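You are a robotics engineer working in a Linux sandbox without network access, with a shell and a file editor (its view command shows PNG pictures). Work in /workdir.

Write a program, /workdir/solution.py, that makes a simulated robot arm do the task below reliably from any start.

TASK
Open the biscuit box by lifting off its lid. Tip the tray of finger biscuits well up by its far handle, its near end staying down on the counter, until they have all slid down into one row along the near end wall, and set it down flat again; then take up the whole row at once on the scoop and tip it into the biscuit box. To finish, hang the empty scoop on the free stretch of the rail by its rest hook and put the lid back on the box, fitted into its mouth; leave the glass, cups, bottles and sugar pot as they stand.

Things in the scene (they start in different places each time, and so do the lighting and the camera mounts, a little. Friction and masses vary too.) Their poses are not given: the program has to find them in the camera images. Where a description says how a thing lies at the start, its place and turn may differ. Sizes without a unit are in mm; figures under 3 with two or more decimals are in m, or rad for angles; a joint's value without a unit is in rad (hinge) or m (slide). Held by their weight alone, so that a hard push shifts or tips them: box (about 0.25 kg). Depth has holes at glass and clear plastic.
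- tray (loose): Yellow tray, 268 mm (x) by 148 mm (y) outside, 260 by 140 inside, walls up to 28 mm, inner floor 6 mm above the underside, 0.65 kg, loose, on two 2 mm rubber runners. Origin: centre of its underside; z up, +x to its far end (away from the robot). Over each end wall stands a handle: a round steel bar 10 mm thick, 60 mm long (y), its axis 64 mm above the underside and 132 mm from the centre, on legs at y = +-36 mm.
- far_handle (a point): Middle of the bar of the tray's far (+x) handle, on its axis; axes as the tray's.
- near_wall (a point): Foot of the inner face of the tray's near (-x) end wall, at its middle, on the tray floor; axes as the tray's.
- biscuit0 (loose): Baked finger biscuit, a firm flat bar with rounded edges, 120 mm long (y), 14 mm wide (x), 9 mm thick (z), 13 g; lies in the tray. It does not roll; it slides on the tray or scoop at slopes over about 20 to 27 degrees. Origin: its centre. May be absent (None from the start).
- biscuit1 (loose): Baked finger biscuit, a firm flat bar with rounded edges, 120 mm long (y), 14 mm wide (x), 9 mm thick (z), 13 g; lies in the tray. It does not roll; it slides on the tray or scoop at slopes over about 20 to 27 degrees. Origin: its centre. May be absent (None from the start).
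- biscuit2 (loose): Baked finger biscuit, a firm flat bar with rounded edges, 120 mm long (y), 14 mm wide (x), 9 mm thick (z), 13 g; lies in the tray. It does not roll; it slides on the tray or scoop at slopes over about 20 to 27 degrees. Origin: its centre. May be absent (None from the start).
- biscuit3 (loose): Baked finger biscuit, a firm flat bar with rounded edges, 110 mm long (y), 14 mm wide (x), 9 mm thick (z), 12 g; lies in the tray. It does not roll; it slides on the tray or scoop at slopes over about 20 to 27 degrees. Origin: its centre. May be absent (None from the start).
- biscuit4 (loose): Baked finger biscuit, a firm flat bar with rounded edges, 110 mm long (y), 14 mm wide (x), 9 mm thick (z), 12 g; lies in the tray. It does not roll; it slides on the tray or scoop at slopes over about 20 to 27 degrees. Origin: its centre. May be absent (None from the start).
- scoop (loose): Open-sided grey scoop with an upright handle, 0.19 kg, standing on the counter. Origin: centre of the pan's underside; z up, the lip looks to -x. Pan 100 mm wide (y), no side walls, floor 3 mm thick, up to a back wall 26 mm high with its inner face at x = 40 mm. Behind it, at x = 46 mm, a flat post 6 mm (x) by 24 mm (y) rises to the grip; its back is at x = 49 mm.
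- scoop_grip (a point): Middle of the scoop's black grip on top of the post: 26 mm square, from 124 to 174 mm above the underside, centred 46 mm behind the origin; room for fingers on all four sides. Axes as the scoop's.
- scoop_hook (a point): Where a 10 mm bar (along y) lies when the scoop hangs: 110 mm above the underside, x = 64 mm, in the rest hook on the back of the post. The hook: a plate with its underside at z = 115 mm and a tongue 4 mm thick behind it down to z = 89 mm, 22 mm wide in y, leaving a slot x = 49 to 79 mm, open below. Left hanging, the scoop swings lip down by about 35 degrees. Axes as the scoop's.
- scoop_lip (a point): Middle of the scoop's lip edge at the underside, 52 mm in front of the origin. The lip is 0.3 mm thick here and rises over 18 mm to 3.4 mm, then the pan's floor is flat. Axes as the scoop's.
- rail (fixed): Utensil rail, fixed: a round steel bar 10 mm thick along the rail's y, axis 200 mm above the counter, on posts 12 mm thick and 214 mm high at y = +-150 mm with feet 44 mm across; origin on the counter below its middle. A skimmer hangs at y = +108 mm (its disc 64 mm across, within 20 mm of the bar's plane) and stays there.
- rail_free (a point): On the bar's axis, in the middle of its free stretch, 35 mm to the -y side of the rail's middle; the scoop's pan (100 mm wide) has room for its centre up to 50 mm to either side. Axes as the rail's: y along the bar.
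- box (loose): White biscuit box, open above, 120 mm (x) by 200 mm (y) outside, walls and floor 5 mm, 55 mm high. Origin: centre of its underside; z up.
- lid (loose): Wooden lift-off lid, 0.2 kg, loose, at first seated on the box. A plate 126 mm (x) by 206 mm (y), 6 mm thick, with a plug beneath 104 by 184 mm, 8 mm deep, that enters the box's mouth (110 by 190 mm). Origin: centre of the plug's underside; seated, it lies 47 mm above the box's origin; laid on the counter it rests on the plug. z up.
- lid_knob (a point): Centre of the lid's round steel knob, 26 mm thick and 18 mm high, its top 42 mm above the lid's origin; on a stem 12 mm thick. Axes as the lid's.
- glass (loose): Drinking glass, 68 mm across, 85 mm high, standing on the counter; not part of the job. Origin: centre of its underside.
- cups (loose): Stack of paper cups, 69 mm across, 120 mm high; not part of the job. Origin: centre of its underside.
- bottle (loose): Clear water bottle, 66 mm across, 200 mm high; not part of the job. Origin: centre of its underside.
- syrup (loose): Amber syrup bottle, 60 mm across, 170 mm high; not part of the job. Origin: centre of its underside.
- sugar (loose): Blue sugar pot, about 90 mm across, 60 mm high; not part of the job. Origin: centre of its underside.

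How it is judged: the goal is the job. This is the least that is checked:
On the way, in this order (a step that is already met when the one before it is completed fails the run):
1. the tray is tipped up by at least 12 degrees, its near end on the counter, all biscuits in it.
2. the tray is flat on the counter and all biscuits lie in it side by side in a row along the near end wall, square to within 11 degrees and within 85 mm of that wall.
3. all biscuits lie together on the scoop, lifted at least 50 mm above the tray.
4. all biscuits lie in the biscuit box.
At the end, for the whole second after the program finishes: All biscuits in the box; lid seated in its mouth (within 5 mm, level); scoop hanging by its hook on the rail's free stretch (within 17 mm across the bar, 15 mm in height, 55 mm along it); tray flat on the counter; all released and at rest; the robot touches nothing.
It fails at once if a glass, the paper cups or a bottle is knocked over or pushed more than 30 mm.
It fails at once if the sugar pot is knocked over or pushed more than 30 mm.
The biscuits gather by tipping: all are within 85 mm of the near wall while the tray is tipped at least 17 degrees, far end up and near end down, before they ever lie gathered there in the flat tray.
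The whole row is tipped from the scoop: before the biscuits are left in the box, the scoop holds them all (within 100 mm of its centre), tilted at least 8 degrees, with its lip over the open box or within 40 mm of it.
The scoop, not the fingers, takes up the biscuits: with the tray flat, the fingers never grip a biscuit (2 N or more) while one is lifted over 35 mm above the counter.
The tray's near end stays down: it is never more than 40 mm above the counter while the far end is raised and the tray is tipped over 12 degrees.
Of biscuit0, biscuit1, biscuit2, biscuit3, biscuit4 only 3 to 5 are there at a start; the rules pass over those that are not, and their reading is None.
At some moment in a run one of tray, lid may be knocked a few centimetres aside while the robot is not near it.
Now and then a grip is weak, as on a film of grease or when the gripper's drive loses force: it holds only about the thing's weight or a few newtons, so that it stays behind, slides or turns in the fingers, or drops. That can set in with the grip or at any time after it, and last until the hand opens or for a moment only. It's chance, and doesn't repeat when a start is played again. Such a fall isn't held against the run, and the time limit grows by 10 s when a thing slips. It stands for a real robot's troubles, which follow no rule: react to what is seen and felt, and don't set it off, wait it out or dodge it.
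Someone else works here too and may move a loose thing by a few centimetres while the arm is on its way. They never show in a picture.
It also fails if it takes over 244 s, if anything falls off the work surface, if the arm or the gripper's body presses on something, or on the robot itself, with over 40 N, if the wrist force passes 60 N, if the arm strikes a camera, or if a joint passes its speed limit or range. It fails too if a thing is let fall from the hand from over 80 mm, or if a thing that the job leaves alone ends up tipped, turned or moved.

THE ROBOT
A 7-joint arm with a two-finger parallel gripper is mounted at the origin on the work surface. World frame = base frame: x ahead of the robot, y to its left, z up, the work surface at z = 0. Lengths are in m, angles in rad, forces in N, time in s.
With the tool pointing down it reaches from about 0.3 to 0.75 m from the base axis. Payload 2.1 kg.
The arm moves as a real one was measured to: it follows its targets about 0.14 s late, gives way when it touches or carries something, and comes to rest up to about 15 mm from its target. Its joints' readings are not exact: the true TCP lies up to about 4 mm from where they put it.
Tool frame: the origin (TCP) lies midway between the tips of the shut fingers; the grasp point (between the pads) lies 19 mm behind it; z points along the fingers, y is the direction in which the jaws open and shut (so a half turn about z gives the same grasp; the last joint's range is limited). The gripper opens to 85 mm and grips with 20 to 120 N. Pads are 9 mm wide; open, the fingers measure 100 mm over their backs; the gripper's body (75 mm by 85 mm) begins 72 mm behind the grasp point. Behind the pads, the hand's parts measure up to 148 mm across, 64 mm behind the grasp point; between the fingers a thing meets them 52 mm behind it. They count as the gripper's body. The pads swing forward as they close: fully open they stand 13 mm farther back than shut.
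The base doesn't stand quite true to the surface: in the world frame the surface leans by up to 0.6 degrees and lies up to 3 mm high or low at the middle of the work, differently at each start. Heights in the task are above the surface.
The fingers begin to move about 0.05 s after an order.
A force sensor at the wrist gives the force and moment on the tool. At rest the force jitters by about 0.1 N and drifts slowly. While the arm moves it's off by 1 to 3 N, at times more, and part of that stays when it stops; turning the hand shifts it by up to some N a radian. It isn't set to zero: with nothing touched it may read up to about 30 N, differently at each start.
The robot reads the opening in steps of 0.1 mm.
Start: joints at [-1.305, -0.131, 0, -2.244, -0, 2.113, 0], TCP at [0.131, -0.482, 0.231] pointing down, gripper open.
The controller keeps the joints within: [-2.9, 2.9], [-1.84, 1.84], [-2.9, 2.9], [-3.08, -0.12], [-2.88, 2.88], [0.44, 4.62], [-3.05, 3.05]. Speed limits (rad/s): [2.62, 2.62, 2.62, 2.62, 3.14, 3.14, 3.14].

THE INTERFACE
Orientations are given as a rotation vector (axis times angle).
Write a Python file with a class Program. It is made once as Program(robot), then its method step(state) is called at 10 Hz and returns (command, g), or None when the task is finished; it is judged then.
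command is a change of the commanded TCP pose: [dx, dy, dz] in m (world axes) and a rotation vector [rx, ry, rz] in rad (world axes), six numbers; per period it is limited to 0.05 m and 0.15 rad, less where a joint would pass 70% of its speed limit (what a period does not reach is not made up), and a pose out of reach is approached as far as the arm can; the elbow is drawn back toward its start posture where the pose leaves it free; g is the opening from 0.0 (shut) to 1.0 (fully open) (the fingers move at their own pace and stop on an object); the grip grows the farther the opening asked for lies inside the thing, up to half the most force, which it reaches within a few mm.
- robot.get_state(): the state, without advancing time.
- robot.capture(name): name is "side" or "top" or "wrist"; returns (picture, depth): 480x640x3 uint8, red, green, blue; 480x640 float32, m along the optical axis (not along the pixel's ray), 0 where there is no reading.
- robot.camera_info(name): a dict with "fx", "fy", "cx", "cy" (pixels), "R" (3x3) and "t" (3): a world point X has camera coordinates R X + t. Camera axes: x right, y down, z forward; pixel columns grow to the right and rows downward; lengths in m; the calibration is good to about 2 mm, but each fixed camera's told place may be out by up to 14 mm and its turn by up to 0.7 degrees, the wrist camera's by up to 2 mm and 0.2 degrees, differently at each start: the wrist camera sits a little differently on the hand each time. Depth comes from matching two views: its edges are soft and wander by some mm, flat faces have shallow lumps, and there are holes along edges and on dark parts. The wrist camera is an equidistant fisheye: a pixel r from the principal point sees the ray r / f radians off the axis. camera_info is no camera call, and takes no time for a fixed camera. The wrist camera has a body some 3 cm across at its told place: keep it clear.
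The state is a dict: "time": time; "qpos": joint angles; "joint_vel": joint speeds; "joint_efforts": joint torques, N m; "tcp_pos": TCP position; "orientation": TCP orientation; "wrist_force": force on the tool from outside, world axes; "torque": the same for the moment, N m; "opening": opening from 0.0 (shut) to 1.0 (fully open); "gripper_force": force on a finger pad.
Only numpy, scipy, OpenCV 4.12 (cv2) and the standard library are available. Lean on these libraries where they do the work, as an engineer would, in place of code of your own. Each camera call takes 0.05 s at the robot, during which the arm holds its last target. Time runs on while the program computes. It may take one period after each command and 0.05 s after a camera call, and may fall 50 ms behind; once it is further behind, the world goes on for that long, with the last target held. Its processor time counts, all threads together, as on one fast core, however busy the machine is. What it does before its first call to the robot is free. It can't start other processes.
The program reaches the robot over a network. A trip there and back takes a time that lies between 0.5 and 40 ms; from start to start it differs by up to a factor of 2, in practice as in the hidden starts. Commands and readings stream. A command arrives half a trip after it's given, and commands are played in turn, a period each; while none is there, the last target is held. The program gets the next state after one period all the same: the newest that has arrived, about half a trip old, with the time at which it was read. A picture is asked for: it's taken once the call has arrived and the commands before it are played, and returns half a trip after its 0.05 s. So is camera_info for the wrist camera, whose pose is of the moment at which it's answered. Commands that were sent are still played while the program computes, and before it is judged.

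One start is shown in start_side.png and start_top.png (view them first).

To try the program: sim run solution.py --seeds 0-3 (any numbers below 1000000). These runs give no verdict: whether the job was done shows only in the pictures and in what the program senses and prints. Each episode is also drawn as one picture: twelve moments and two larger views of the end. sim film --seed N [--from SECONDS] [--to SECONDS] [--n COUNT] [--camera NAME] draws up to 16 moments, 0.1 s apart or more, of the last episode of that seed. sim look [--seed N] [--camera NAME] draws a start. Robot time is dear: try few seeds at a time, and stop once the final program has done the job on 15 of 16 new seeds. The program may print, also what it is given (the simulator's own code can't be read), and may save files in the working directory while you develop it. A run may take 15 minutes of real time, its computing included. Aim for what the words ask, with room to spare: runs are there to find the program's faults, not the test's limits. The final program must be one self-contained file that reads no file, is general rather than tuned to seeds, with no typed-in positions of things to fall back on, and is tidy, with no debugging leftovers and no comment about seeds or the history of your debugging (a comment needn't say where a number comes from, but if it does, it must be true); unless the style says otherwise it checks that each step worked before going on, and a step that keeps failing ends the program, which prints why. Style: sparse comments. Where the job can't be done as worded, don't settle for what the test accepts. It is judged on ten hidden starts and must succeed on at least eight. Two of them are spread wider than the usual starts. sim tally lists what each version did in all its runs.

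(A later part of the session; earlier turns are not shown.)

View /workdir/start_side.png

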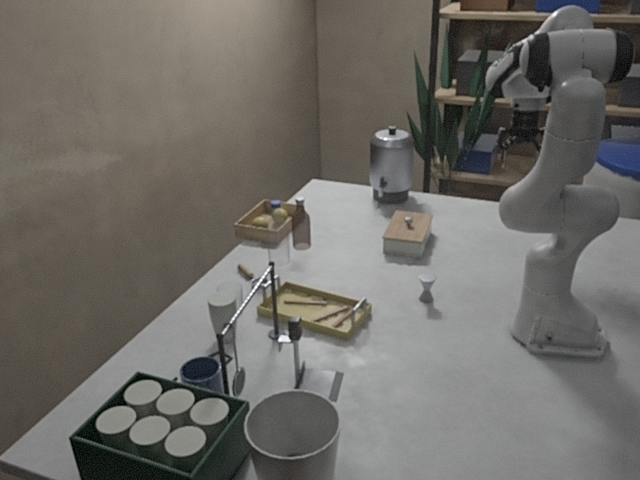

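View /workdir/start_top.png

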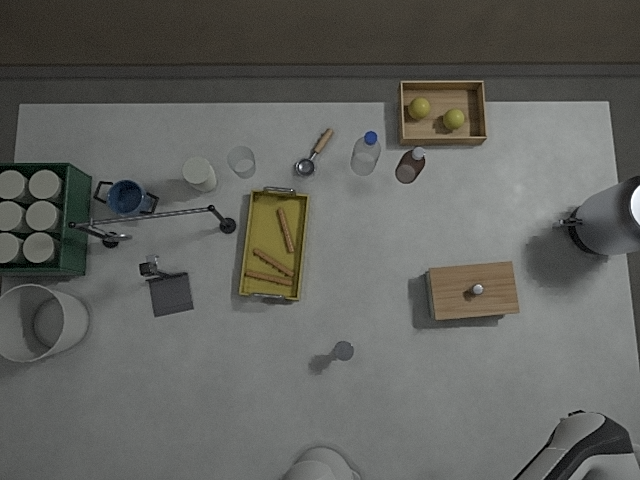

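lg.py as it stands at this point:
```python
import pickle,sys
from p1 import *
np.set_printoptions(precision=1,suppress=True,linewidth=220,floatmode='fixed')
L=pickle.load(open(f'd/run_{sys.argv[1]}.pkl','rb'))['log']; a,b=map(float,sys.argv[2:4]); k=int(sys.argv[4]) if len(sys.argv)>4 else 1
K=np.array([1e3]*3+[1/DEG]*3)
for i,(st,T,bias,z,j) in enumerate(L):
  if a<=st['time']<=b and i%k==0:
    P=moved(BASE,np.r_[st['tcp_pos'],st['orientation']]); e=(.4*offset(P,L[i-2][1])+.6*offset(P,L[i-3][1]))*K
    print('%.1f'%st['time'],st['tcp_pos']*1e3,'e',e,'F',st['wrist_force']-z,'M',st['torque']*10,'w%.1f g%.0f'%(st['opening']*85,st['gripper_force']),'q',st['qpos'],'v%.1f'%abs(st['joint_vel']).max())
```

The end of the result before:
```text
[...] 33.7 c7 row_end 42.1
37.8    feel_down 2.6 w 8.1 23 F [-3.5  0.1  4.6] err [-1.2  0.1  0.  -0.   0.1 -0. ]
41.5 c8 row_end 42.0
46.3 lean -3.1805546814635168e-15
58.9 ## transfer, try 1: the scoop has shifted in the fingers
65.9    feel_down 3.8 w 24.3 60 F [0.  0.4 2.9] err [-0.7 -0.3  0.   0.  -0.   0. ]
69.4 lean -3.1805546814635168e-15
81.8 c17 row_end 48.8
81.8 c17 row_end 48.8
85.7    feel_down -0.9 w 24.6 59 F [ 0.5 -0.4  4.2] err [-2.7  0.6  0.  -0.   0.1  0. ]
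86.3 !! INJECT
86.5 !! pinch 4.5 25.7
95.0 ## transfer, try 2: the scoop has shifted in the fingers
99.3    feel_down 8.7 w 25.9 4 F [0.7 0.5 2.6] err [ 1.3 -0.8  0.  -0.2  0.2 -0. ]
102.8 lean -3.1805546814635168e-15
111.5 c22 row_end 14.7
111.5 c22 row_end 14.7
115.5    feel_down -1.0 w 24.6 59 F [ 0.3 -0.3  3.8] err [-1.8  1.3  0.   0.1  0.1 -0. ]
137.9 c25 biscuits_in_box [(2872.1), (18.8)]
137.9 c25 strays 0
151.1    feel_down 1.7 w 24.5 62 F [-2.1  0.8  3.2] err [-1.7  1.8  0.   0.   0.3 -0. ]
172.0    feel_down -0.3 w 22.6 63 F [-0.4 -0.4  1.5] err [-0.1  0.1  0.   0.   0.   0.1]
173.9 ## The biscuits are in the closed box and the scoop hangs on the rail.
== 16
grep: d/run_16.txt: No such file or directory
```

```bash
cd /workdir; sim film --seed 16 --from 20 --to 47.2 --n 16 --camera side; sim film --seed 13 --from 71.6 --to 75 --n 12 --camera side; awk '$1>10&&$1<24' d/run_12.txt; python3 lg.py 12 12.2 17.6 2 | cut -c1-130; awk '$1>50&&$1<60' d/run_14.txt; awk '$1>70&&$1<96' d/run_12.txt;  python3 lg.py 12 84 87 2 | cut -c1-130; python3 lg.py 14 51 59 3 | cut -c1-130
```

View /workdir/pics/film_64_16.png

View /workdir/pics/film_66_13.png

```text
picture: /workdir/pics/part_3_16.png
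picture: /workdir/pics/part_4_13.png
11.7    reach None w 60.0 0 F [-0.  -0.1 -0.1] err [-0.4 -0.3  0.8  0.  -0.  -0. ]
12.5    grip None w 22.6 63 F [-0.5 -0.5  1.2] err [-0.5 -0.4  0.4 -0.   0.  -0. ]
12.6 !! pinch 16.2 24.9
12.9 !! pinch 66.0 22.3
13.2 > park_lid []
13.2 > carry [array([320. , 350. ,  85. ,   7.5,   0. ,   0. ]), 135.0]
17.3 ## open_box, try 1: the hand ran into something
17.3 > recover []
17.9 > park_lid []
17.9 > carry [array([320. , 350. ,  85. ,   7.5,   0. ,   0. ]), 135.0]
20.8    feel_down 2.1 w 22.3 66 F [-0.2 -0.2  3.1] err [-0.7 -1.3  0.  -0.1 -0.  -0. ]
22.4 > open_box []
22.4 > pick_lid []
12.2 [509.6 383.6  67.7] e [-0.6 -0.4  0.8 -0.0  0.0  0.0] F [ 0.0 -0.2 -0.3] M [-11.2   4.3  -0.8] w26.0 g0 q [ 0.6  0.5  0.0 -1.
12.4 [509.6 383.7  68.1] e [-0.5 -0.4  0.4 -0.0  0.0 -0.0] F [-0.5 -0.4  0.7] M [-12.0   5.4  -0.9] w22.6 g63 q [ 0.6  0.5  0.0 -1
12.6 [509.5 383.5  67.9] e [-0.4 -0.3  0.6 -0.0  0.0  0.0] F [-0.2  0.0 -0.2] M [-11.2   4.1  -0.9] w24.9 g16 q [ 0.6  0.5  0.0 -1
12.8 [509.7 383.7  68.5] e [-0.6 -0.4  3.2 -0.0  0.1  0.0] F [-0.5 -0.0 -1.9] M [-11.9   4.9  -0.9] w24.9 g16 q [ 0.6  0.5  0.0 -1
13.0 [510.2 383.7  76.0] e [-1.1 -0.5  6.8 -0.1  0.2  0.0] F [ 0.3  0.2 -2.9] M [-11.3   4.3  -0.7] w22.3 g66 q [ 0.6  0.5  0.0 -1
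13.2 [508.9 382.7  90.2] e [ 0.1  0.6  4.4 -0.1  0.2  0.0] F [-0.1 -0.3 -2.3] M [-11.4   4.3  -0.9] w22.3 g66 q [ 0.6  0.4  0.0 -1
13.4 [507.5 381.9 101.1] e [ 1.5  1.3 -1.2 -0.0  0.1  0.0] F [-0.0  0.2 -2.6] M [-11.4   4.4  -0.9] w22.3 g66 q [ 0.6  0.4  0.0 -1
13.6 [506.6 381.4 106.8] e [ 2.5  1.9 -0.8  0.0  0.0  0.0] F [ 0.0 -0.1 -2.4] M [-11.3   4.4  -0.8] w22.3 g66 q [ 0.6  0.4  0.0 -1
13.8 [505.7 382.4 108.9] e [ 1.5  0.5  0.8  0.0 -0.0 -0.1] F [ 0.6 -0.2 -2.2] M [-11.5   3.7  -0.8] w22.3 g66 q [ 0.6  0.4  0.0 -1
14.0 [487.2 383.1 108.0] e [-4.5 -4.5  1.7  0.2 -0.6 -0.9] F [ 2.2  0.4 -2.5] M [-10.9   2.5  -0.8] w22.3 g66 q [ 0.6  0.4  0.0 -1
14.2 [439.3 379.4 107.5] e [-7.3 -9.7  2.3  0.4 -0.9 -1.4] F [ 2.6  0.4 -2.8] M [-10.9   3.1  -0.8] w22.3 g66 q [ 0.7  0.3  0.0 -2
14.4 [377.9 370.9 109.9] e [ -3.1 -11.3  -0.1   0.6  -1.1  -1.5] F [-0.5 -0.5 -3.0] M [-10.8   4.7  -0.8] w22.3 g66 q [ 0.7  0.1  
14.6 [332.6 358.3 112.5] e [ 0.1 -6.1 -2.7  0.7 -0.9 -1.5] F [-1.5  0.1 -1.8] M [-11.1   5.9  -1.0] w22.3 g66 q [ 0.7  0.0  0.1 -2
14.8 [319.4 348.5 112.2] e [ 0.6  1.5 -3.4  0.3 -0.3 -0.9] F [-0.3 -0.6 -1.9] M [-11.6   4.7  -1.0] w22.3 g66 q [ 0.7 -0.0  0.1 -2
15.0 [318.7 345.3 105.9] e [ 1.3  4.7 -2.8 -0.2  0.2 -0.2] F [ 0.2 -0.5 -2.5] M [-11.5   4.2  -0.8] w22.3 g66 q [ 0.7 -0.0  0.1 -2
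15.2 [317.6 344.3  89.0] e [ 2.4  5.7 -7.5 -0.8  0.6  0.2] F [ 0.1  0.1 -2.1] M [-11.8   4.4  -0.8] w22.3 g66 q [ 0.7  0.0  0.1 -2
15.4 [315.8 343.8  63.2] e [ 4.2  6.2 -5.3 -0.6  0.1  0.4] F [ 0.2  0.5 -1.7] M [-11.7   4.1  -0.7] w22.3 g66 q [ 0.7  0.1  0.1 -2
15.6 [314.2 344.0  50.5] e [ 5.8  6.0  0.3 -0.3 -0.4  0.4] F [-0.2  0.0 -0.6] M [-12.0   4.3  -0.7] w22.3 g66 q [ 0.8  0.1  0.1 -2
15.8 [316.6 349.2  48.0] e [ 3.4  0.8 -3.2 -0.4 -0.4  0.3] F [-0.4 -0.1 -0.1] M [-11.3   4.2  -0.6] w22.3 g66 q [ 0.8  0.1  0.1 -2
16.0 [319.4 352.1  43.5] e [ 0.6 -2.1 -4.7 -0.3 -0.2  0.2] F [ 0.2  0.2 -0.3] M [-11.3   4.2  -0.5] w22.3 g66 q [ 0.8  0.1  0.1 -2
16.2 [320.7 351.5  36.6] e [-0.7 -1.5 -3.8 -0.1 -0.1  0.1] F [0.1 0.0 0.4] M [-11.3   4.1  -0.7] w22.3 g66 q [ 0.8  0.2  0.1 -2.5 
16.4 [321.1 350.7  30.4] e [-1.1 -0.7 -3.6  0.1 -0.0 -0.0] F [ 0.1 -0.0 -0.4] M [-11.3   4.2  -0.7] w22.3 g66 q [ 0.8  0.2  0.0 -2
16.6 [321.1 350.7  24.8] e [-1.1 -0.7 -4.0  0.1  0.0 -0.0] F [ 0.1  0.3 -0.1] M [-11.3   4.1  -0.7] w22.3 g66 q [ 0.8  0.2  0.0 -2
16.8 [321.4 351.3  22.2] e [-1.4 -1.3 -7.4 -0.0  0.1 -0.0] F [-0.2 -0.3  2.2] M [-14.0   3.8  -0.9] w22.3 g66 q [ 0.8  0.2  0.0 -2
17.0 [321.3 351.3  22.2] e [-1.3 -1.3 -9.2  0.0  0.1 -0.0] F [-0.2 -0.1  2.1] M [-13.9   4.2  -1.1] w22.3 g66 q [ 0.8  0.2  0.0 -2
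17.2 [321.3 351.3  22.2] e [-1.3 -1.3 -9.2  0.0  0.1 -0.0] F [-0.2 -0.2  1.8] M [-13.8   4.2  -1.0] w22.3 g66 q [ 0.8  0.2  0.0 -2
17.4 [321.4 351.4  22.3] e [-1.4 -1.4 -9.3  0.0  0.2 -0.1] F [-0.3 -0.2  1.0] M [-12.8   4.4  -0.9] w22.3 g66 q [ 0.8  0.2  0.0 -2
50.4    grip None w 24.6 59 F [-0.4  0.2  0.9] err [-1.   0.6 -1.1  0.   0.1  0.1]
52.3 c12 locate_held_scoop [ 379.  -370.1   46.8    7.3   -0.9    0.2] vs [-0.2  0.  -1.4 -0.  -0.3  0. ]
52.3 c12 biscuits_shown 0.0
52.3 > load_scoop []
52.3 > carry [array([584.4,  80.1, 125. ,  -9.4,   4. ,  -0. ]), 110.0, 150.0]
58.9 c13 locate_held_scoop [623.3  70.3 113.   -9.6  -7.8  -0.8] vs [ 33.6   0.  -12.1   0.  -11.4  -0. ]
58.9 c13 biscuits_shown 7.5
58.9 ## transfer, try 1: the scoop has shifted in the fingers
58.9 > recover []
58.9 > put_scoop_down []
58.9 > carry [array([ 379.1, -371.8,  110.5,    7.4,   -0.3,    0.1]), 110.0]
70.5 !! INJECT
70.6 !! pinch 3.4 26.0
72.9 !! pinch 62.4 22.5
73.0 !! pinch 2.6 25.7
73.2 ## transfer, try 1: the thing slipped out of the fingers
73.2 > recover []
75.0 > transfer []
75.0 > pick_scoop []
75.9 c15 locate_scoop [645.5 219.9  11.1 -27.9  -0.2   0.1]
75.9 lean -4.000000000000003
77.8 c16 locate_scoop [711.4 162.3   8.7 110.6   0.1  -0.1]
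84.7    reach None w 60.0 0 F [-0.  -0.2 -0.2] err [ 0.6  0.2  0.2  0.  -0.   0. ]
85.5    grip None w 24.0 60 F [0.9 0.3 3.6] err [-1.  -0.1 -7.7 -0.1  0.5  0.1]
86.0 !! pinch 15.3 25.4
86.1 !! pinch 64.7 23.6
86.8 c17 locate_held_scoop [710.1 164.9  40.7 110.6  -6.1  -0.2] vs [  4.2   0.  -16.    0.   -6.3   0. ]
86.8 c17 biscuits_shown 0.0
86.8 ## transfer, try 2: the scoop has shifted in the fingers
86.8 > recover []
86.8 > put_scoop_down []
86.8 > carry [array([ 432.1, -280.2,  114.1,  -10.8,   -0.4,    0.1]), 110.0]
94.8    feel_down 7.8 w 23.6 65 F [-0.2  0.1  2.1] err [-1.2  0.3  0.  -0.1  0.2 -0.1]
84.2 [693.8 206.4 135.7] e [ 0.6  0.2 -0.1  0.0 -0.0  0.0] F [-0.0 -0.1 -0.4] M [-11.4   1.7  -7.8] w60.0 g0 q [ 0.2  0.7  0.1 -1.
84.4 [693.8 206.4 135.6] e [ 0.6  0.2  0.0  0.0 -0.0  0.0] F [ 0.0 -0.1 -0.2] M [-11.3   1.7  -7.8] w60.0 g0 q [ 0.2  0.7  0.1 -1.
84.6 [693.8 206.4 135.5] e [ 0.6  0.2  0.1  0.0 -0.0  0.0] F [-0.1 -0.1 -0.3] M [-11.4   1.7  -7.7] w60.0 g0 q [ 0.2  0.7  0.1 -1.
84.8 [693.8 206.4 135.4] e [ 0.6  0.2  0.2  0.0 -0.0  0.0] F [-0.1 -0.1 -0.3] M [-11.4   1.7  -7.6] w54.0 g0 q [ 0.2  0.7  0.1 -1.
85.0 [694.4 205.9 138.0] e [-0.0  0.7 -2.3  0.0  0.2  0.0] F [-2.2 -0.5  7.2] M [-13.2  11.4  -7.5] w28.7 g54 q [ 0.2  0.6  0.1 -1
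85.2 [695.3 206.8 142.9] e [-0.9 -0.1 -7.3 -0.1  0.5  0.1] F [-0.1 -0.2  3.6] M [-11.4   2.3  -8.0] w26.1 g3 q [ 0.2  0.6  0.1 -1.
85.4 [695.4 206.8 143.4] e [-1.0 -0.2 -7.8 -0.1  0.5  0.1] F [0.9 0.3 3.3] M [-10.9   1.4  -8.0] w24.0 g60 q [ 0.2  0.6  0.1 -1.4 
85.6 [695.4 206.8 143.4] e [-1.0 -0.1 -7.7 -0.1  0.5  0.1] F [1.0 0.3 4.0] M [-10.7   1.3  -8.2] w24.0 g60 q [ 0.2  0.6  0.1 -1.4 
85.8 [695.4 206.8 143.4] e [-1.0 -0.1 -4.1 -0.1  0.5  0.1] F [0.9 0.2 2.9] M [-10.8   0.8  -8.0] w24.0 g60 q [ 0.2  0.6  0.1 -1.4 
86.0 [692.7 206.3 144.4] e [1.7 0.4 8.6 0.0 0.0 0.0] F [-0.3 -0.3 -2.1] M [-11.6   1.8  -7.7] w25.4 g15 q [ 0.2  0.6  0.1 -1.4  0.
86.2 [691.9 206.6 155.3] e [ 2.5  0.1 14.4  0.0 -0.4  0.0] F [ 0.3  0.4 -2.5] M [-10.0   1.5  -7.9] w23.6 g65 q [ 0.2  0.6  0.1 -1
86.4 [693.3 206.8 173.2] e [ 1.2 -0.1  6.5 -0.0 -0.2 -0.1] F [ 0.2  0.6 -1.4] M [-10.2   1.2  -7.9] w23.6 g65 q [ 0.2  0.6  0.1 -1
86.6 [694.3 206.0 182.8] e [ 0.1  0.7 -2.2  0.0  0.1 -0.1] F [ 0.2  0.0 -1.5] M [-11.6   1.2  -7.8] w23.6 g65 q [ 0.2  0.6  0.1 -1
86.8 [694.5 205.6 183.6] e [-0.0  1.1 -3.0  0.1  0.1 -0.0] F [-0.2 -0.1 -1.9] M [-11.4   1.2  -7.7] w23.6 g65 q [ 0.2  0.6  0.1 -1
51.0 [ 424.7 -366.6  141.3] e [-0.7 -0.0 12.7 -0.2  0.0  0.1] F [-0.2  0.4 -2.7] M [-1.5  1.1 -2.6] w24.6 g59 q [-0.7  0.2 -0.0 -2
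51.3 [ 425.2 -366.4  170.9] e [-1.3 -0.1  1.2 -0.0  0.4  0.1] F [-0.1 -0.2 -1.5] M [-1.5  1.0 -2.7] w24.6 g59 q [-0.7  0.1 -0.0 -2
51.6 [ 424.0 -365.1  175.8] e [-0.0 -1.5 -2.7 -0.1  0.3  0.1] F [-0.1 -0.2 -2.5] M [-1.4  1.2 -2.7] w24.6 g59 q [-0.7  0.1 -0.0 -2
51.9 [ 423.7 -364.8  175.7] e [ 0.3 -1.8 -2.6 -0.2  0.2  0.1] F [-0.0 -0.1 -2.3] M [-1.5  1.1 -2.7] w24.6 g59 q [-0.7  0.1 -0.0 -2
52.2 [ 423.6 -364.8  175.7] e [ 0.3 -1.7 -2.6 -0.2  0.2  0.1] F [-0.1  0.0 -2.2] M [-1.6  1.2 -2.6] w24.5 g59 q [-0.7  0.1 -0.0 -2
52.7 [ 423.6 -364.7  178.1] e [ 0.4 -1.9  1.6 -0.4  0.0  0.1] F [-0.1  0.7 -2.3] M [-1.3  1.4 -2.6] w24.5 g59 q [-0.7  0.1 -0.0 -2
53.0 [ 427.4 -367.6  213.4] e [-3.4  1.0  6.2 -0.6 -0.1  0.0] F [ 0.1  0.0 -1.6] M [-1.9  0.9 -2.7] w24.5 g59 q [-0.7  0.1 -0.0 -2
53.3 [ 426.5 -367.6  252.3] e [-2.5  1.0 -0.4 -0.2  0.4 -0.0] F [-0.2 -0.1 -0.6] M [-1.5  0.9 -2.5] w24.5 g59 q [-0.7  0.0 -0.0 -2
53.6 [ 410.9 -370.7  253.7] e [-4.5  4.1 -0.1 -0.2 -0.3  0.1] F [-0.3  0.4 -2.0] M [-1.7  0.4 -2.6] w24.6 g57 q [-0.7  0.0 -0.0 -2
53.9 [ 377.7 -369.5  253.7] e [-1.8  3.0  0.0 -0.6 -0.7  0.2] F [-1.1 -0.6 -2.3] M [-2.0  2.2 -2.6] w24.6 g54 q [-0.7 -0.1 -0.0 -2
54.2 [ 373.1 -358.9  255.4] e [ 3.2 -1.4 -1.8 -0.2 -0.1 -0.6] F [-0.5 -0.2 -1.9] M [-1.8  1.5 -2.8] w24.6 g54 q [-0.7 -0.1 -0.0 -2
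54.5 [ 382.9 -335.5  252.7] e [ 2.5 -0.8  0.7 -0.1 -0.1 -1.0] F [-1.0 -0.1 -2.3] M [-1.9  1.4 -2.6] w24.6 g54 q [-0.7 -0.1  0.0 -2
54.8 [ 402.1 -294.3  252.2] e [-1.5 -1.9  0.8  0.2 -0.1 -0.8] F [-0.9 -0.3 -2.9] M [-1.7  1.1 -2.6] w24.6 g56 q [-0.7 -0.2  0.1 -2
55.1 [ 423.5 -241.5  252.0] e [-2.9 -1.6  0.5  0.8 -0.1 -0.8] F [ 0.1 -0.4 -1.7] M [-1.4  0.7 -2.5] w24.5 g56 q [-0.6 -0.2  0.1 -2
55.4 [ 445.2 -180.8  251.5] e [-1.4 -1.2  0.4  1.4 -0.3 -0.9] F [-0.3 -0.1 -2.6] M [-1.2  0.5 -2.6] w24.5 g56 q [-0.6 -0.2  0.2 -2
55.7 [ 463.7 -115.4  249.6] e [ 4.3 -2.5  1.7  1.6 -0.0 -0.8] F [ 0.6 -0.1 -2.0] M [-0.8  0.2 -2.5] w24.5 g56 q [-0.5 -0.2  0.3 -2
56.0 [479.6 -55.1 253.6] e [11.8 -1.2 -2.8  2.1  0.6 -0.7] F [-0.7  0.0 -1.4] M [-0.6  0.7 -2.6] w24.5 g56 q [-0.4 -0.2  0.3 -2.2 
56.3 [500.6  -2.8 253.1] e [11.0  0.2 -2.9  1.5  0.7 -0.5] F [-0.8  0.0 -1.7] M [-0.8  0.2 -2.4] w24.5 g56 q [-0.3 -0.1  0.3 -2.2 
56.6 [519.3  38.3 250.7] e [ 7.9  0.3 -0.8  0.4  0.4 -0.3] F [-0.1 -0.6 -2.0] M [-1.2 -0.0 -2.4] w24.5 g56 q [-0.3 -0.0  0.3 -2.1 
56.9 [532.3  65.0 249.7] e [ 4.4 -1.4 -0.1 -0.4  0.1 -0.2] F [-0.6  0.6 -1.9] M [-1.3 -0.2 -2.2] w24.5 g56 q [-0.2  0.0  0.3 -2.0 
57.2 [541.3  70.7 249.7] e [-0.6  0.3 -0.2 -0.5 -0.1  0.0] F [-0.7 -0.3 -1.9] M [-1.8  0.4 -2.3] w24.5 g56 q [-0.2  0.1  0.3 -2.0 
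57.5 [569.6  68.9 252.9] e [ 1.4  2.1 -3.4  0.0  0.2  0.0] F [-1.0  0.5 -1.0] M [-1.7  0.6 -2.3] w24.5 g56 q [-0.2  0.1  0.3 -1.9 
57.8 [617.3  69.6 250.6] e [ 2.5  1.4 -1.1 -0.2 -0.0  0.0] F [-1.3 -1.1 -1.5] M [-1.8 -0.6 -2.2] w24.5 g56 q [-0.1  0.3  0.2 -1.7 
58.1 [642.2  71.3 244.5] e [-2.7 -0.3  5.1 -0.4 -0.4  0.1] F [ 0.2 -0.4 -2.4] M [-1.9 -0.9 -2.3] w24.4 g56 q [-0.1  0.4  0.2 -1.5 
58.4 [644.9  72.8 247.8] e [-5.4 -1.8  1.7  0.1 -0.2 -0.1] F [-0.1  0.3 -1.7] M [-1.6 -0.3 -2.3] w24.4 g56 q [-0.0  0.4  0.2 -1.5 
58.7 [645.5  70.3 249.3] e [-6.0  0.7  0.3  0.5  0.0  0.1] F [-0.0  0.1 -2.2] M [-1.6 -0.1 -2.3] w24.4 g56 q [-0.0  0.4  0.2 -1.5
```

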